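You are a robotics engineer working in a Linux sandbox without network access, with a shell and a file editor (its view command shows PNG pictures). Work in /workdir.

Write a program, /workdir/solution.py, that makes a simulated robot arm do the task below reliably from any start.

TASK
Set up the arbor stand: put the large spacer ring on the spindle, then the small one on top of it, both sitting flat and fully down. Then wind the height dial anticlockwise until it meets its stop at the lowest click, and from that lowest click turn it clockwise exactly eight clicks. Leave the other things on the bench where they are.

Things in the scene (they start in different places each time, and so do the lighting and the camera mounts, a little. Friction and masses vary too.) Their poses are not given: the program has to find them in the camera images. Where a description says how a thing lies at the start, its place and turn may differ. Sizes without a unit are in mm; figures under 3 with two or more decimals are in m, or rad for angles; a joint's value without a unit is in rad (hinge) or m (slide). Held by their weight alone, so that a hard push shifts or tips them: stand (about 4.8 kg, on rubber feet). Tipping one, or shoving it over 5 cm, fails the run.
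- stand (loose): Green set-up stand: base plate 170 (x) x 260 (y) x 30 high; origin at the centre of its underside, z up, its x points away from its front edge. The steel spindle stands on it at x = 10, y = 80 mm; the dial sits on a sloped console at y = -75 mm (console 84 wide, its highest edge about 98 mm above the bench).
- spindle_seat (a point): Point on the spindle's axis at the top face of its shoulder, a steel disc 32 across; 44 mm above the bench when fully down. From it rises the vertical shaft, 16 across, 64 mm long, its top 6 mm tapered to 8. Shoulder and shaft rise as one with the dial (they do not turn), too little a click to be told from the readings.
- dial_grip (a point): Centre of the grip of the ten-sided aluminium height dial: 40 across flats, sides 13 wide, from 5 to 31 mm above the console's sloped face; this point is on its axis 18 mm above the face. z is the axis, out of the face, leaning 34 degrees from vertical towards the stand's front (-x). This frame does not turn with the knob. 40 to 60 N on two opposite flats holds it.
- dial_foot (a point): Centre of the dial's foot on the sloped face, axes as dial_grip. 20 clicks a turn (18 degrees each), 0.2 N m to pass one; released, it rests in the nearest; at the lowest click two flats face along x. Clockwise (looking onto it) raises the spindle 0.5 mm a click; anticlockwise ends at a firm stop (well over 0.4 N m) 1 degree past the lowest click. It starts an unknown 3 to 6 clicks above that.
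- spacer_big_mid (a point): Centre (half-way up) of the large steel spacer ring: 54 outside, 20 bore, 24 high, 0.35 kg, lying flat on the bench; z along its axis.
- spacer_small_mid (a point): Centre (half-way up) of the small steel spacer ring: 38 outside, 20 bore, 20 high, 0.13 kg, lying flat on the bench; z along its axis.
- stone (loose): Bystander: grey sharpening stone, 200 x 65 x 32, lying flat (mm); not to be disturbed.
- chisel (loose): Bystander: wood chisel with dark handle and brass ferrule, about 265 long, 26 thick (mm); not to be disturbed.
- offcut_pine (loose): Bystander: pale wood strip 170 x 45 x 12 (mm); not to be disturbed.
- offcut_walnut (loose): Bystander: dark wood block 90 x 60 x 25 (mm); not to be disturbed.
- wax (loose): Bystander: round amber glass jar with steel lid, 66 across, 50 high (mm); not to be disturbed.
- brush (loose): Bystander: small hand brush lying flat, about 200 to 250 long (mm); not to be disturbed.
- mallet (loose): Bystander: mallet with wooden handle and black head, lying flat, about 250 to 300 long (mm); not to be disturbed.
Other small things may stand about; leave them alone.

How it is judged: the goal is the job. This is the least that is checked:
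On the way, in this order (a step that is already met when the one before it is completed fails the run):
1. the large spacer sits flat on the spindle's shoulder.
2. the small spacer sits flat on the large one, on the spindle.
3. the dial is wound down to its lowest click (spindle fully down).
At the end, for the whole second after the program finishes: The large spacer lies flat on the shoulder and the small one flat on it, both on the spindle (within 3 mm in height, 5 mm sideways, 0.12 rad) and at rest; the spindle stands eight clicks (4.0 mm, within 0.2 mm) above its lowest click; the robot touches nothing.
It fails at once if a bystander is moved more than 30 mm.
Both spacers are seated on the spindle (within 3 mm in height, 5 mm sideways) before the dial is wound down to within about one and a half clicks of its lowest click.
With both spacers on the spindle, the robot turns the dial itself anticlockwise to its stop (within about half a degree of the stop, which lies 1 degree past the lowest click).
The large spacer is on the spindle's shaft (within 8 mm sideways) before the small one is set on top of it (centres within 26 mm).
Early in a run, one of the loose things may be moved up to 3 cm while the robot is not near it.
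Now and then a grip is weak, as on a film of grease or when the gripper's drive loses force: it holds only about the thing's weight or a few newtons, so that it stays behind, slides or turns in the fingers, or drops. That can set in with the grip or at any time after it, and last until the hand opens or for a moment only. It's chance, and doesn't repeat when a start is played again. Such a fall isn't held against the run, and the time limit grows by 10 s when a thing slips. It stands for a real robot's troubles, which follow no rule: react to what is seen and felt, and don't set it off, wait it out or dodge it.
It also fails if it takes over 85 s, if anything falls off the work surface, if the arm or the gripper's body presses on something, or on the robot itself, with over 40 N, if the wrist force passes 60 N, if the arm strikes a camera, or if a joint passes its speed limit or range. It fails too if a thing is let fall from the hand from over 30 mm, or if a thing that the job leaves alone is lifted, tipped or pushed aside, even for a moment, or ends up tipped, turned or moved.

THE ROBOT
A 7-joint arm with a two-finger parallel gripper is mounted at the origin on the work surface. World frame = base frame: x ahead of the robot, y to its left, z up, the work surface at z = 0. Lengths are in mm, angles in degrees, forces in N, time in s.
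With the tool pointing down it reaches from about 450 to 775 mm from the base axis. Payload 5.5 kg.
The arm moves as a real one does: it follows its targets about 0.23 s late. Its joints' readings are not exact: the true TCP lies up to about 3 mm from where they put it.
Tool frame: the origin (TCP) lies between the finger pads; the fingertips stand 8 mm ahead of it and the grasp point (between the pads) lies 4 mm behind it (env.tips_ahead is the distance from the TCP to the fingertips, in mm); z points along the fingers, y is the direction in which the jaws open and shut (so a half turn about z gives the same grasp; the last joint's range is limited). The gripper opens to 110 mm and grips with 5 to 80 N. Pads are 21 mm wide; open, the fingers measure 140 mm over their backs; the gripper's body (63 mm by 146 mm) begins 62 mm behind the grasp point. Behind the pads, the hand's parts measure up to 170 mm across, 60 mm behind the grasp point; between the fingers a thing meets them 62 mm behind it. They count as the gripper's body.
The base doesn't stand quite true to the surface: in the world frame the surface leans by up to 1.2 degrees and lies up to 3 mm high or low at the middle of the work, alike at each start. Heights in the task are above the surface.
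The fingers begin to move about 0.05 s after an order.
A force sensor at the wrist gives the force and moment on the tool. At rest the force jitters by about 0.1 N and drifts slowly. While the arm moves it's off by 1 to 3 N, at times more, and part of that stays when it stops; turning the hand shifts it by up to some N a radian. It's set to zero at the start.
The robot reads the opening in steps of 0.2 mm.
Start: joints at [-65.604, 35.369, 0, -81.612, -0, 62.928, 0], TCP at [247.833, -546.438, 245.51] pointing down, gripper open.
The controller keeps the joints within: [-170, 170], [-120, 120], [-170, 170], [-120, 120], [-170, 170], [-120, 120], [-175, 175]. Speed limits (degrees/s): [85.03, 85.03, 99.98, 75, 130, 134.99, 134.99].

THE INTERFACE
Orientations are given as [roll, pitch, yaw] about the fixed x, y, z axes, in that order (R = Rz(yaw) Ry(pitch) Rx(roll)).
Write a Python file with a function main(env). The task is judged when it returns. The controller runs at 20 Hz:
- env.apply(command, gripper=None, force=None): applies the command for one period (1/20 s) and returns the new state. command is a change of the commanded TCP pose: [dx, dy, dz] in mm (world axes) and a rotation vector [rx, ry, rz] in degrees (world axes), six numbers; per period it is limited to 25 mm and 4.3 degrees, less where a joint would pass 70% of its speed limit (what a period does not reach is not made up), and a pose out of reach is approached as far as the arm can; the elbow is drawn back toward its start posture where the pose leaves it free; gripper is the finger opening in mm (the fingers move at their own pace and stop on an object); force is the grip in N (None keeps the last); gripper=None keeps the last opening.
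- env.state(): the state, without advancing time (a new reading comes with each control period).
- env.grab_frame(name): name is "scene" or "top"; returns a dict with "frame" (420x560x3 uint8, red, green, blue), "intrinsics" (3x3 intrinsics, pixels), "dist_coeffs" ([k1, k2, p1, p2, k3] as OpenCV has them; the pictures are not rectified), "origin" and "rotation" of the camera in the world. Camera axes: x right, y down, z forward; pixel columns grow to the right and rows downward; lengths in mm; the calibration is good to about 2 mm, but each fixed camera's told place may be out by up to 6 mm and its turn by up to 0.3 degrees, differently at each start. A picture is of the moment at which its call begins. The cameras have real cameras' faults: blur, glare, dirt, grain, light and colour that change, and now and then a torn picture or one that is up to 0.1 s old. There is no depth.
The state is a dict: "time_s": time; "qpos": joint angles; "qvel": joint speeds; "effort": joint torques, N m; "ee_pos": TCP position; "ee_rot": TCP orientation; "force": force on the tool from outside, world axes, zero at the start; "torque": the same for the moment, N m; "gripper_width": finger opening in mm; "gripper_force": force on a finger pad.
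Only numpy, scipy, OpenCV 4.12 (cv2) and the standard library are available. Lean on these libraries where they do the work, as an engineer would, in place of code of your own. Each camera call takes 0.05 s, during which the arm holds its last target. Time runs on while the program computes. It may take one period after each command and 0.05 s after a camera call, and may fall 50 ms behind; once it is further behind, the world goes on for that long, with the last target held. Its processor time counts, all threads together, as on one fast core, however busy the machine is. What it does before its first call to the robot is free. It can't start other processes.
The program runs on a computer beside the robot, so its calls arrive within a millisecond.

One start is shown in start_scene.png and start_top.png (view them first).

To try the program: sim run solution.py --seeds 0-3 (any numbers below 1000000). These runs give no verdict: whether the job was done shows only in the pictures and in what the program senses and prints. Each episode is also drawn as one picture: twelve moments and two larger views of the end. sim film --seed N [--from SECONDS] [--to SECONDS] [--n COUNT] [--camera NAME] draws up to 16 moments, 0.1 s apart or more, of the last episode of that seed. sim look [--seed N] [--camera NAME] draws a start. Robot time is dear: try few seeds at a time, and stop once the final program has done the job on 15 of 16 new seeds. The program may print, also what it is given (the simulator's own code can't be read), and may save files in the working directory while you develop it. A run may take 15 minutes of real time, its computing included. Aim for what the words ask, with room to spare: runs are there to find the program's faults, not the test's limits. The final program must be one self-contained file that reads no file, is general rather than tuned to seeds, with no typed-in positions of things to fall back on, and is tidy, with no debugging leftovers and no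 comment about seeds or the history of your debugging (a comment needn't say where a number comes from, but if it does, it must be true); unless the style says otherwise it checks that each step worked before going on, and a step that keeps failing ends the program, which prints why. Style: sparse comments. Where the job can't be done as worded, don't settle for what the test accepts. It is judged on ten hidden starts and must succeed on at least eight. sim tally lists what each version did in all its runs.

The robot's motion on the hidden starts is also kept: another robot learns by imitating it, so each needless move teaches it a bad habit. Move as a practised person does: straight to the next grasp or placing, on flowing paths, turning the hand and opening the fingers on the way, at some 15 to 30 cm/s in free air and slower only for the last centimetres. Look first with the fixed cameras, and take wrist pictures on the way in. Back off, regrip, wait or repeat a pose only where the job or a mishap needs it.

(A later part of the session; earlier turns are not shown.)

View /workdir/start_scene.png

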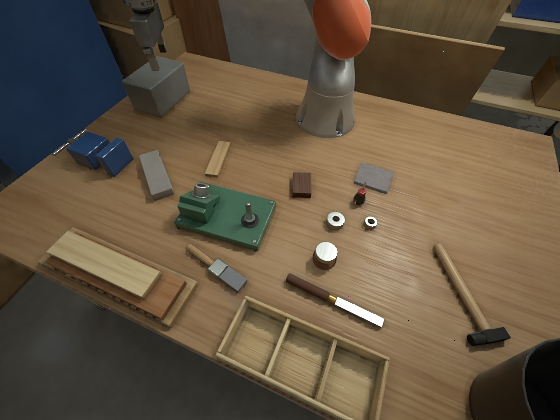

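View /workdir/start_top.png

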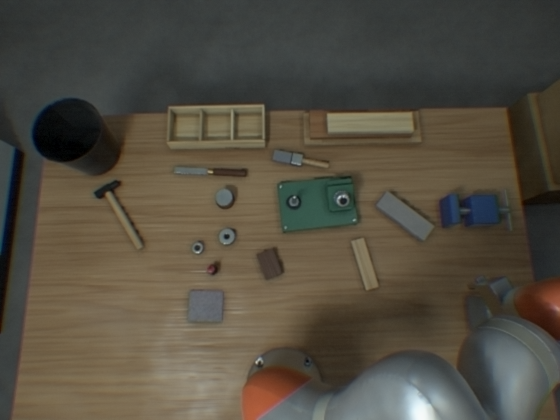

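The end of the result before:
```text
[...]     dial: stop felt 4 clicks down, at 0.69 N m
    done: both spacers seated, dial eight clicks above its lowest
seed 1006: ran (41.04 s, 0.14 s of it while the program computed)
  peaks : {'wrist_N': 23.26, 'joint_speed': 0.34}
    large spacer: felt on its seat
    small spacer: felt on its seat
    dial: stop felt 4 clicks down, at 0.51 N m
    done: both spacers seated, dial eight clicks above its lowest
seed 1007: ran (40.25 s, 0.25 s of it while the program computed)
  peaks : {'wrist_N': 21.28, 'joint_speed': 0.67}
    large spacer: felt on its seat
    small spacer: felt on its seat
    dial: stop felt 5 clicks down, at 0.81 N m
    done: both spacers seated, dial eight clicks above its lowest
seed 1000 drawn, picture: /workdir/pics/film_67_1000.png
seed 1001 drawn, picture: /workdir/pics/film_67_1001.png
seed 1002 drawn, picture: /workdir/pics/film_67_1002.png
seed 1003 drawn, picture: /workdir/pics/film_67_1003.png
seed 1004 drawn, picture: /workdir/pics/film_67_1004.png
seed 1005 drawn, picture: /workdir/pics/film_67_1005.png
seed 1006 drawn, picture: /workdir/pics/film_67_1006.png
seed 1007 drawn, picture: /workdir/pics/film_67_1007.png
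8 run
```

```bash
cd /workdir; grep -n "log(" solution.py; sim run solution.py --seeds 1008-1015 | tee f2.txt | sed 's/(forces smoothed.*limit)//' | grep -v -E "printed:|drawn"; python3 - <<'E'
import cv2,numpy as np,re
fs=re.findall(r'picture: (\S+)',open('f1.txt').read()+open('f2.txt').read())
A=[];B=[]
for f in fs:
    im=cv2.imread(f);end=im[675:,600:]
    hsv=cv2.cvtColor(end,cv2.COLOR_BGR2HSV);m=(hsv[...,0]>55)&(hsv[...,0]<90)&(hsv[...,1]>60);m[:150]=0;m[300:]=0;m[:,350:]=0
    c=np.median(np.argwhere(m),0)[::-1]
    a=cv2.resize(cv2.getRectSubPix(end,(150,120),(float(c[0]),float(c[1]-12))),None,fx=3,fy=3,interpolation=cv2.INTER_CUBIC);cv2.putText(a,f[-8:-4],(5,20),0,.7,(255,255,255),2);A.append(a)
    s=cv2.resize(im[:225,:300],(600,450),interpolation=cv2.INTER_CUBIC);e=cv2.resize(cv2.resize(end,(300,225),interpolation=cv2.INTER_AREA),(600,450),interpolation=cv2.INTER_CUBIC)
    b=np.clip(cv2.absdiff(s,e)*3.+e*.25,0,255).astype(np.uint8)[90:380,90:570];cv2.putText(b,f[-8:-4],(5,280),0,.7,(255,255,255),2);B.append(b)
for n,L in (('o.png',A),('z.png',B)): cv2.imwrite(n,np.vstack([np.hstack(L[i:i+4]) for i in range(0,16,4)]))
E
```

View /workdir/o.png

View /workdir/z.png

```text
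218:    level = np.log(plan.image.mean(2) + 10)
311:    colour = np.log(cv2.GaussianBlur(plan.image, (0, 0), 1) + 10)
seed 1008: ran (28.57 s, 0.17 s of it while the program computed)
  peaks : {'wrist_N': 18.32, 'joint_speed': 0.67}
    large spacer: felt on its seat
    small spacer: felt on its seat
    dial: stop felt 5 clicks down, at 0.89 N m
    done: both spacers seated, dial eight clicks above its lowest
seed 1009: ran (30.49 s, 0.19 s of it while the program computed)
  peaks : {'wrist_N': 17.02, 'joint_speed': 0.68}
    large spacer: felt on its seat
    small spacer: felt on its seat
    dial: stop felt 4 clicks down, at 0.92 N m
    done: both spacers seated, dial eight clicks above its lowest
seed 1010: ran (31.21 s, 0.16 s of it while the program computed)
  peaks : {'wrist_N': 23.55, 'joint_speed': 0.69}
    large spacer: felt on its seat
    small spacer: felt on its seat
    dial: stop felt 6 clicks down, at 0.94 N m
    done: both spacers seated, dial eight clicks above its lowest
seed 1011: ran (38.46 s, 0.21 s of it while the program computed)
  peaks : {'wrist_N': 21.54, 'joint_speed': 0.43}
    large spacer: felt on its seat
    small spacer: felt on its seat
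    dial: stop felt 5 clicks down, at 0.80 N m
    done: both spacers seated, dial eight clicks above its lowest
seed 1012: ran (33.74 s, 0.19 s of it while the program computed)
  peaks : {'wrist_N': 18.54, 'joint_speed': 0.69}
    large spacer: the grip gave way
    large spacer: felt on its seat
    small spacer: felt on its seat
    dial: stop felt 4 clicks down, at 0.53 N m
    done: both spacers seated, dial eight clicks above its lowest
seed 1013: ran (29.49 s, 0.19 s of it while the program computed)
  peaks : {'wrist_N': 17.86, 'joint_speed': 0.57}
    large spacer: felt on its seat
    small spacer: felt on its seat
    dial: stop felt 5 clicks down, at 0.63 N m
    done: both spacers seated, dial eight clicks above its lowest
seed 1014: ran (30.83 s, 0.18 s of it while the program computed)
  peaks : {'wrist_N': 20.24, 'joint_speed': 0.67}
    large spacer: felt on its seat
    small spacer: felt on its seat
    dial: stop felt 5 clicks down, at 0.66 N m
    done: both spacers seated, dial eight clicks above its lowest
seed 1015: ran (42.68 s, 0.18 s of it while the program computed)
  peaks : {'wrist_N': 20.22, 'joint_speed': 0.35}
    large spacer: felt on its seat
    small spacer: felt on its seat
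    dial: stop felt 5 clicks down, at 0.79 N m
    done: both spacers seated, dial eight clicks above its lowest
8 run
numpy/_core/fromnumeric.py:3860: RuntimeWarning: Mean of empty slice.
  return _methods._mean(a, axis=axis, dtype=dtype,
numpy/_core/_methods.py:136: RuntimeWarning: invalid value encountered in divide
  ret = um.true_divide(
bash: 10544 Segmentation fault         python3 - <<'E'
import cv2,numpy as np,re
fs=re.findall(r'picture: (\S+)',open('f1.txt').read()+open('f2.txt').read())
A=[];B=[]
for f in fs:
    im=cv2.imread(f);end=im[675:,600:]
    hsv=cv2.cvtColor(end,cv2.COLOR_BGR2HSV);m=(hsv[...,0]>55)&(hsv[...,0]<90)&(hsv[...,1]>60);m[:150]=0;m[300:]=0;m[:,350:]=0
    c=np.median(np.argwhere(m),0)[::-1]
    a=cv2.resize(cv2.getRectSubPix(end,(150,120),(float(c[0]),float(c[1]-12))),None,fx=3,fy=3,interpolation=cv2.INTER_CUBIC);cv2.putText(a,f[-8:-4],(5,20),0,.7,(255,255,255),2);A.append(a)
    s=cv2.resize(im[:225,:300],(600,450),interpolation=cv2.INTER_CUBIC);e=cv2.resize(cv2.resize(end,(300,225),interpolation=cv2.INTER_AREA),(600,450),interpolation=cv2.INTER_CUBIC)
    b=np.clip(cv2.absdiff(s,e)*3.+e*.25,0,255).astype(np.uint8)[90:380,90:570];cv2.putText(b,f[-8:-4],(5,280),0,.7,(255,255,255),2);B.append(b)
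for n,L in (('o.png',A),('z.png',B)): cv2.imwrite(n,np.vstack([np.hstack(L[i:i+4]) for i in range(0,16,4)]))
E
```

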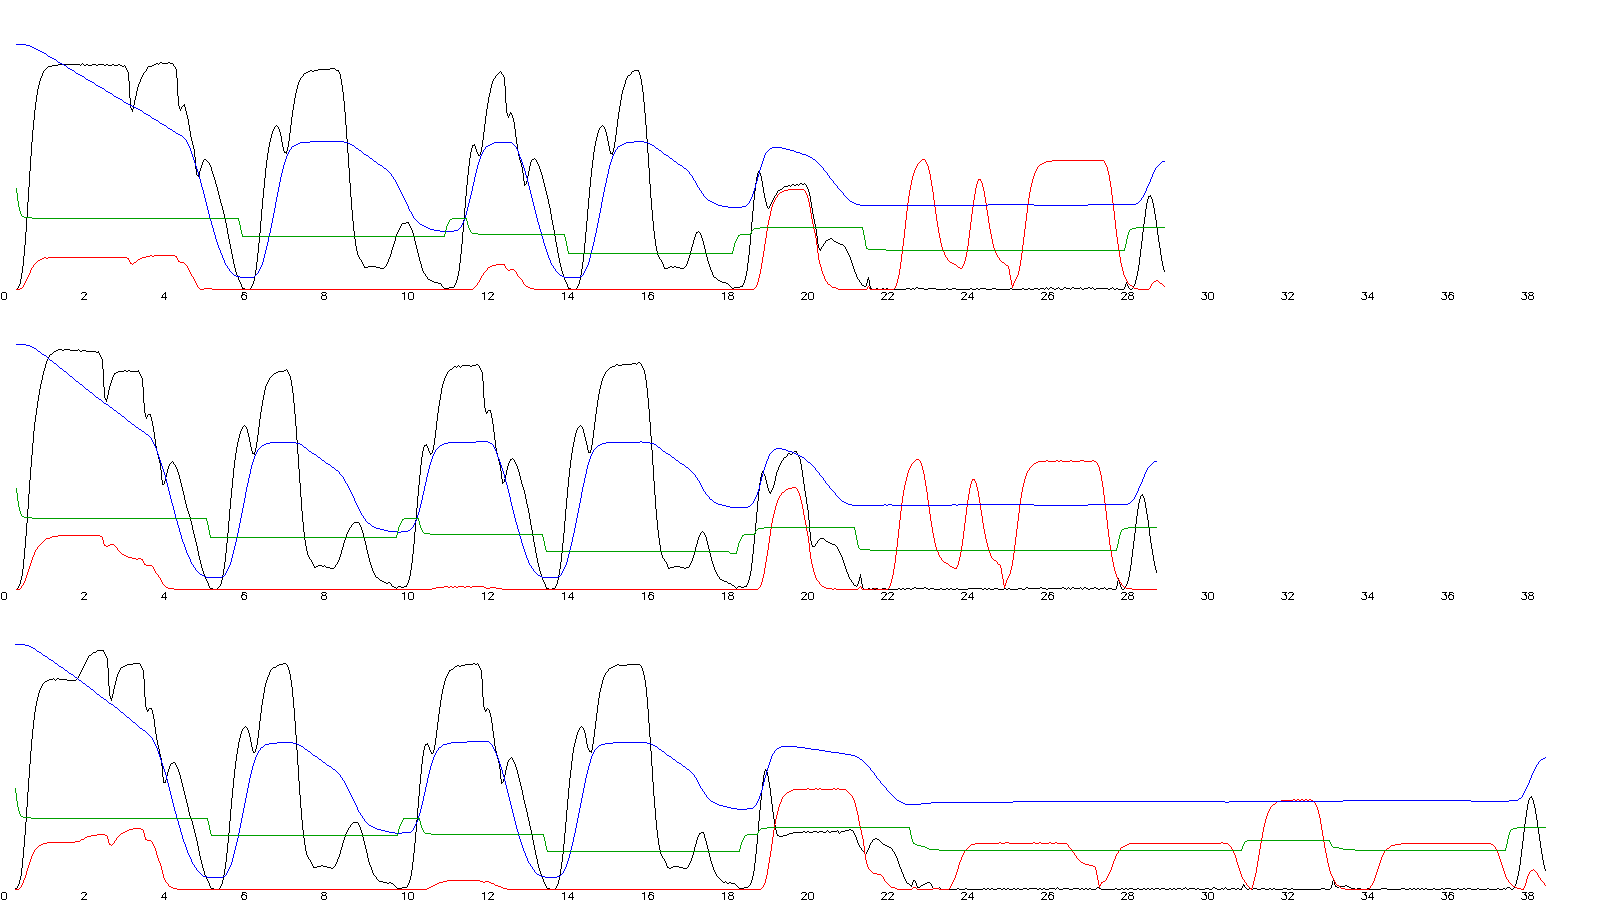

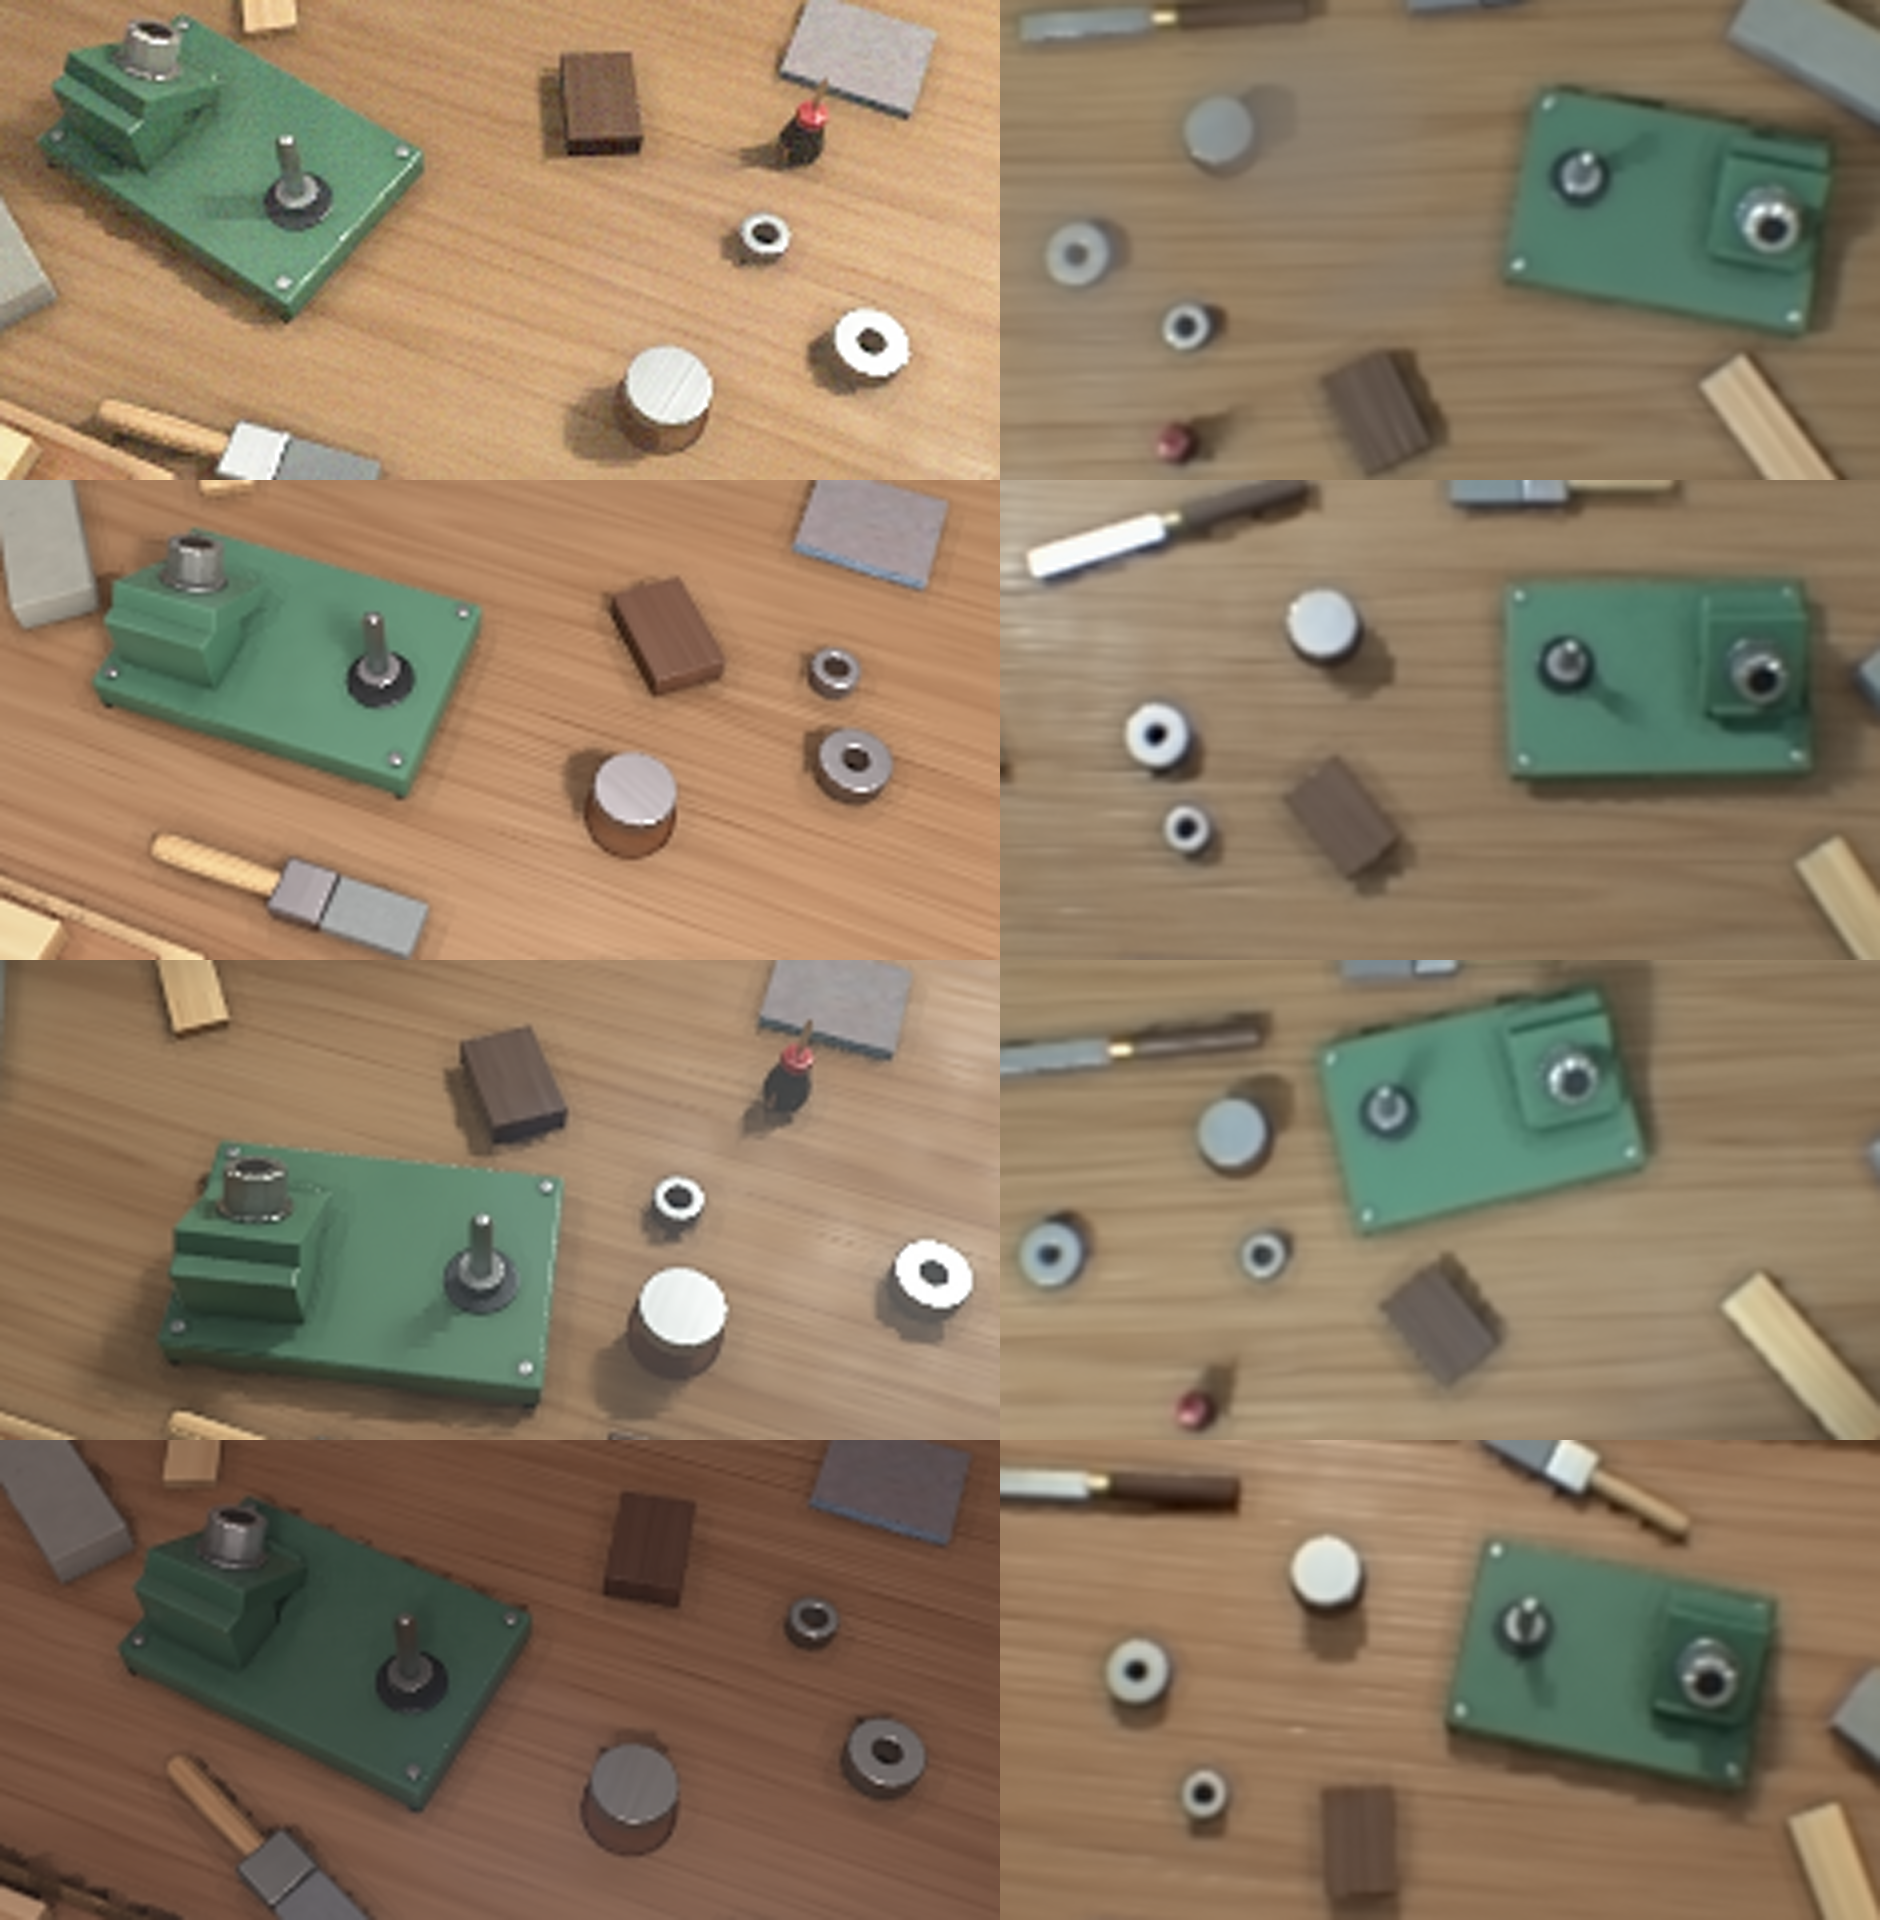

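```bash
cd /workdir && cat > mont.py <<'E'
import re,cv2,numpy as np
t=open('f1.txt').read()+open('f2.txt').read()
ps=re.findall(r'picture: (\S+)',t); print(len(ps),ps)
im=cv2.imread(ps[0]); print(im.shape)
for k in range(2):
    tiles=[]
    for p in ps[8*k:8*k+8]:
        im=cv2.imread(p)
        c=im[675:,600:][110:330,100:380]
        c=cv2.resize(c,None,fx=1.7,fy=1.7,interpolation=cv2.INTER_CUBIC)
        cv2.putText(c,p[-8:-4],(5,20),0,.7,(0,0,255),2); tiles.append(c)
    cv2.imwrite(f'endcheck{k}.png',np.vstack([np.hstack(tiles[:4]),np.hstack(tiles[4:])]))
tiles=[]
for p in ps:
    im=cv2.imread(p)
    a=im[:225,:300]; b=cv2.resize(im[675:,600:],(300,225),interpolation=cv2.INTER_AREA)
    ga,gb=[cv2.cvtColor(x,cv2.COLOR_BGR2GRAY) for x in (a,b)]
    c=cv2.resize(np.dstack([gb,gb,ga]),None,fx=1.5,fy=1.5)
    cv2.putText(c,p[-8:-4],(5,50),0,.7,(0,255,0),2); tiles.append(c)
cv2.imwrite('enddiff.png',np.vstack([np.hstack(tiles[i:i+4]) for i in range(0,16,4)]))
E
python3 mont.py; ls -l endcheck*.png enddiff.png; sim tally | tail -8
```

```text
16 ['/workdir/pics/film_67_1000.png', '/workdir/pics/film_67_1001.png', '/workdir/pics/film_67_1002.png', '/workdir/pics/film_67_1003.png', '/workdir/pics/film_67_1004.png', '/workdir/pics/film_67_1005.png', '/workdir/pics/film_67_1006.png', '/workdir/pics/film_67_1007.png', '/workdir/pics/film_75_1008.png', '/workdir/pics/film_75_1009.png', '/workdir/pics/film_75_1010.png', '/workdir/pics/film_75_1011.png', '/workdir/pics/film_75_1012.png', '/workdir/pics/film_75_1013.png', '/workdir/pics/film_75_1014.png', '/workdir/pics/film_75_1015.png']
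(1125, 1200, 3)
-rw-r--r-- 1 agent agent 2000547 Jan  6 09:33 endcheck0.png
-rw-r--r-- 1 agent agent 2058261 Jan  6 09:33 endcheck1.png
-rw-r--r-- 1 agent agent 3341371 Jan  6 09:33 enddiff.png
version 8, dev.py: 4 runs, on seeds 8,11,20-21; peak wrist force 26 N, highest fall 0 mm, largest shift of a thing to be left alone 0 mm
version 9, touch.py: 4 runs, on seeds 8,11,20-21; peak wrist force 11 N, highest fall 0 mm, largest shift of a thing to be left alone 0 mm
version 10, inj.py: 2 runs, on seeds 1,3; peak wrist force 16 N, highest fall 114 mm, largest shift of a thing to be left alone 9 mm
version 11, dev.py: 4 runs, on seeds 2,5,12-13; peak wrist force 19 N, highest fall 34 mm, largest shift of a thing to be left alone 0 mm
version 12, dev.py: 6 runs, on seeds 2,11,14-15,22-23; peak wrist force 23 N, highest fall 0 mm, largest shift of a thing to be left alone 0 mm
version 13, injA.py: 2 runs, on seeds 13-14; peak wrist force 17 N, highest fall 0 mm, largest shift of a thing to be left alone 0 mm
version 14, injB.py: 2 runs, on seeds 13-14; peak wrist force 17 N, highest fall 67 mm, largest shift of a thing to be left alone 0 mm
version 15, solution.py as it stands: 16 runs, on seeds 1000-1015; peak wrist force 24 N, highest fall 0 mm, largest shift of a thing to be left alone 0 mm
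```

View /workdir/endcheck0.png

View /workdir/endcheck1.png

```bash
cd /workdir && sim tally; grep -n "seed\|log(\|open(" solution.py; wc -l solution.py
```

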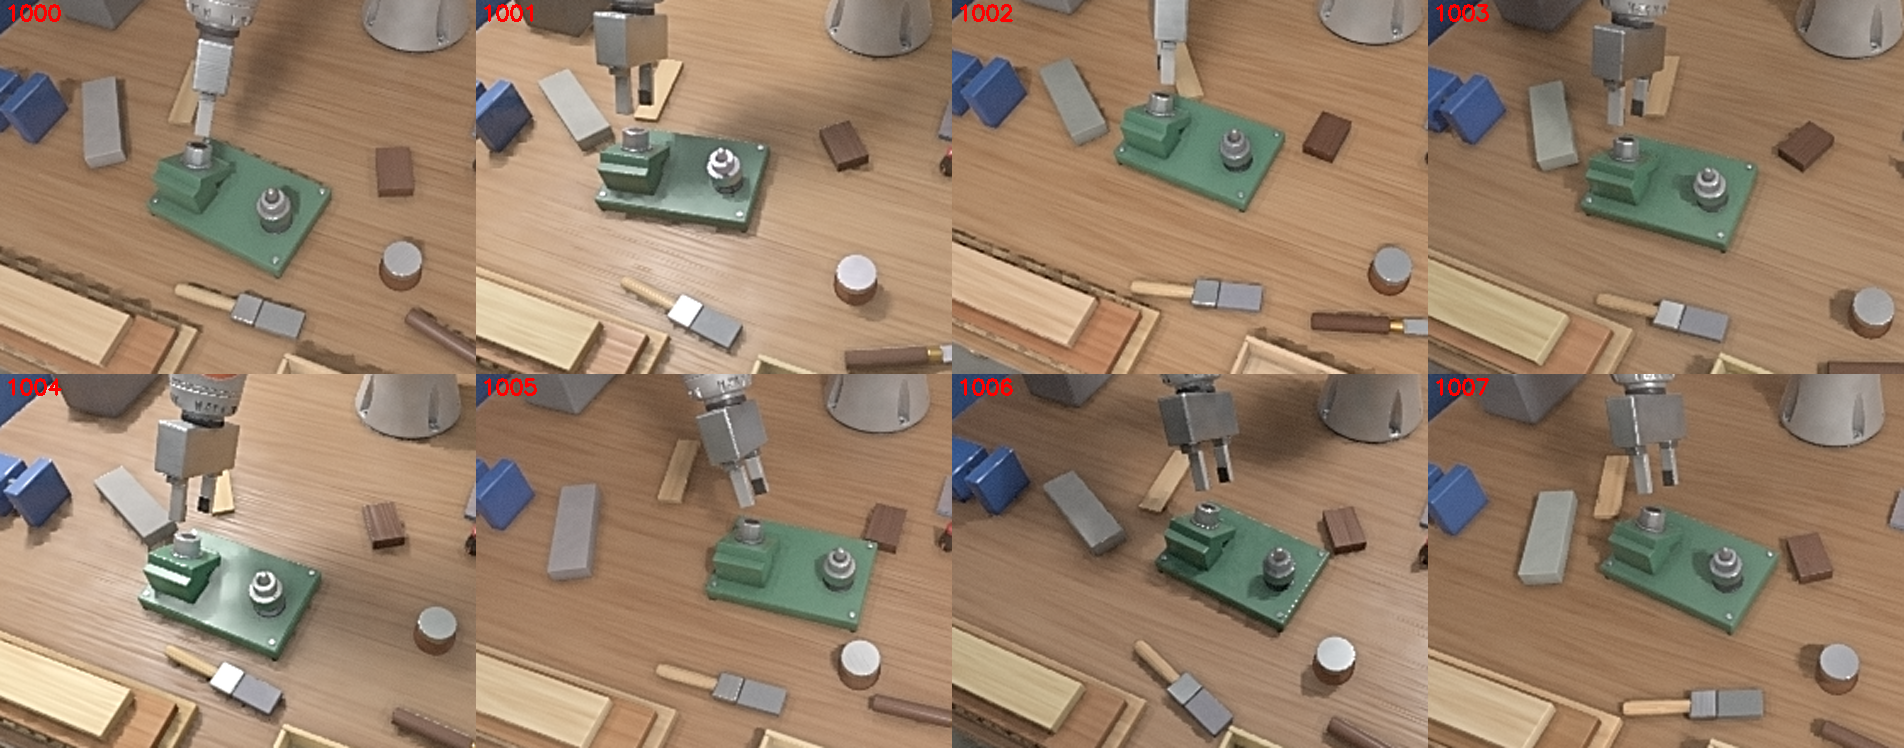

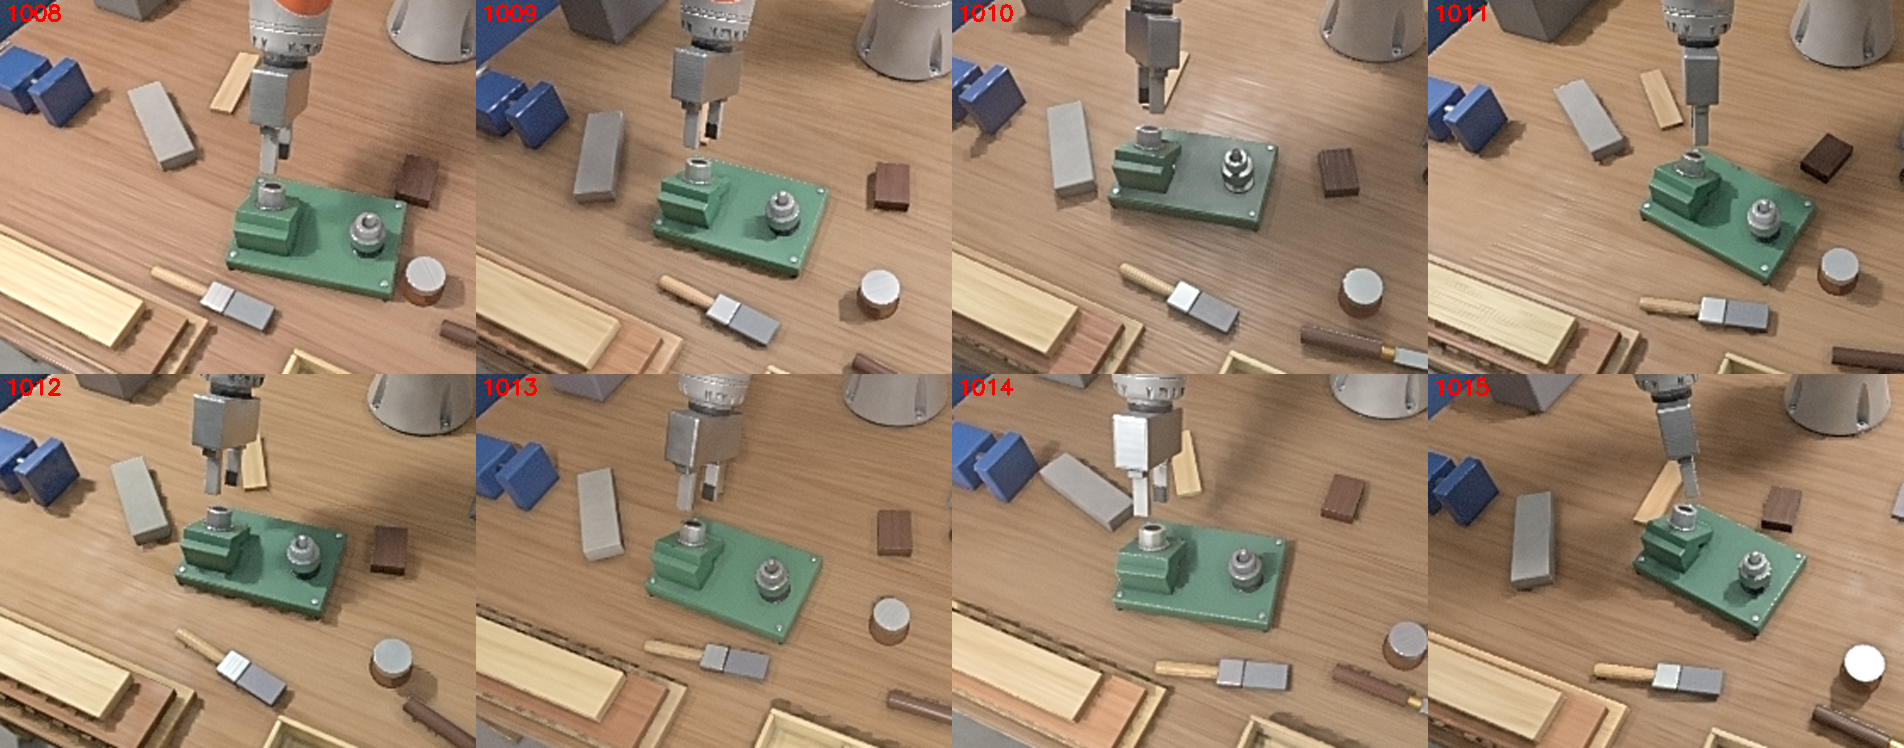

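```text
versions 1-3: 10 runs
version 4, grab.py: 20 runs, on seeds 8-27; peak wrist force 0 N, highest fall 0 mm, largest shift of a thing to be left alone 0 mm
version 5, dev.py: 1 runs, on seeds 0; peak wrist force 30 N, highest fall 0 mm, largest shift of a thing to be left alone 0 mm
version 6, dev.py: 2 runs, on seeds 9-10; peak wrist force 21 N, highest fall 0 mm, largest shift of a thing to be left alone 0 mm
version 7, dev.py: 2 runs, on seeds 8,11; peak wrist force 43 N, highest fall 0 mm, largest shift of a thing to be left alone 0 mm
version 8, dev.py: 4 runs, on seeds 8,11,20-21; peak wrist force 26 N, highest fall 0 mm, largest shift of a thing to be left alone 0 mm
version 9, touch.py: 4 runs, on seeds 8,11,20-21; peak wrist force 11 N, highest fall 0 mm, largest shift of a thing to be left alone 0 mm
version 10, inj.py: 2 runs, on seeds 1,3; peak wrist force 16 N, highest fall 114 mm, largest shift of a thing to be left alone 9 mm
version 11, dev.py: 4 runs, on seeds 2,5,12-13; peak wrist force 19 N, highest fall 34 mm, largest shift of a thing to be left alone 0 mm
version 12, dev.py: 6 runs, on seeds 2,11,14-15,22-23; peak wrist force 23 N, highest fall 0 mm, largest shift of a thing to be left alone 0 mm
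version 13, injA.py: 2 runs, on seeds 13-14; peak wrist force 17 N, highest fall 0 mm, largest shift of a thing to be left alone 0 mm
version 14, injB.py: 2 runs, on seeds 13-14; peak wrist force 17 N, highest fall 67 mm, largest shift of a thing to be left alone 0 mm
version 15, solution.py as it stands: 16 runs, on seeds 1000-1015; peak wrist force 24 N, highest fall 0 mm, largest shift of a thing to be left alone 0 mm
218:    level = np.log(plan.image.mean(2) + 10)
311:    colour = np.log(cv2.GaussianBlur(plan.image, (0, 0), 1) + 10)
1024 solution.py
```

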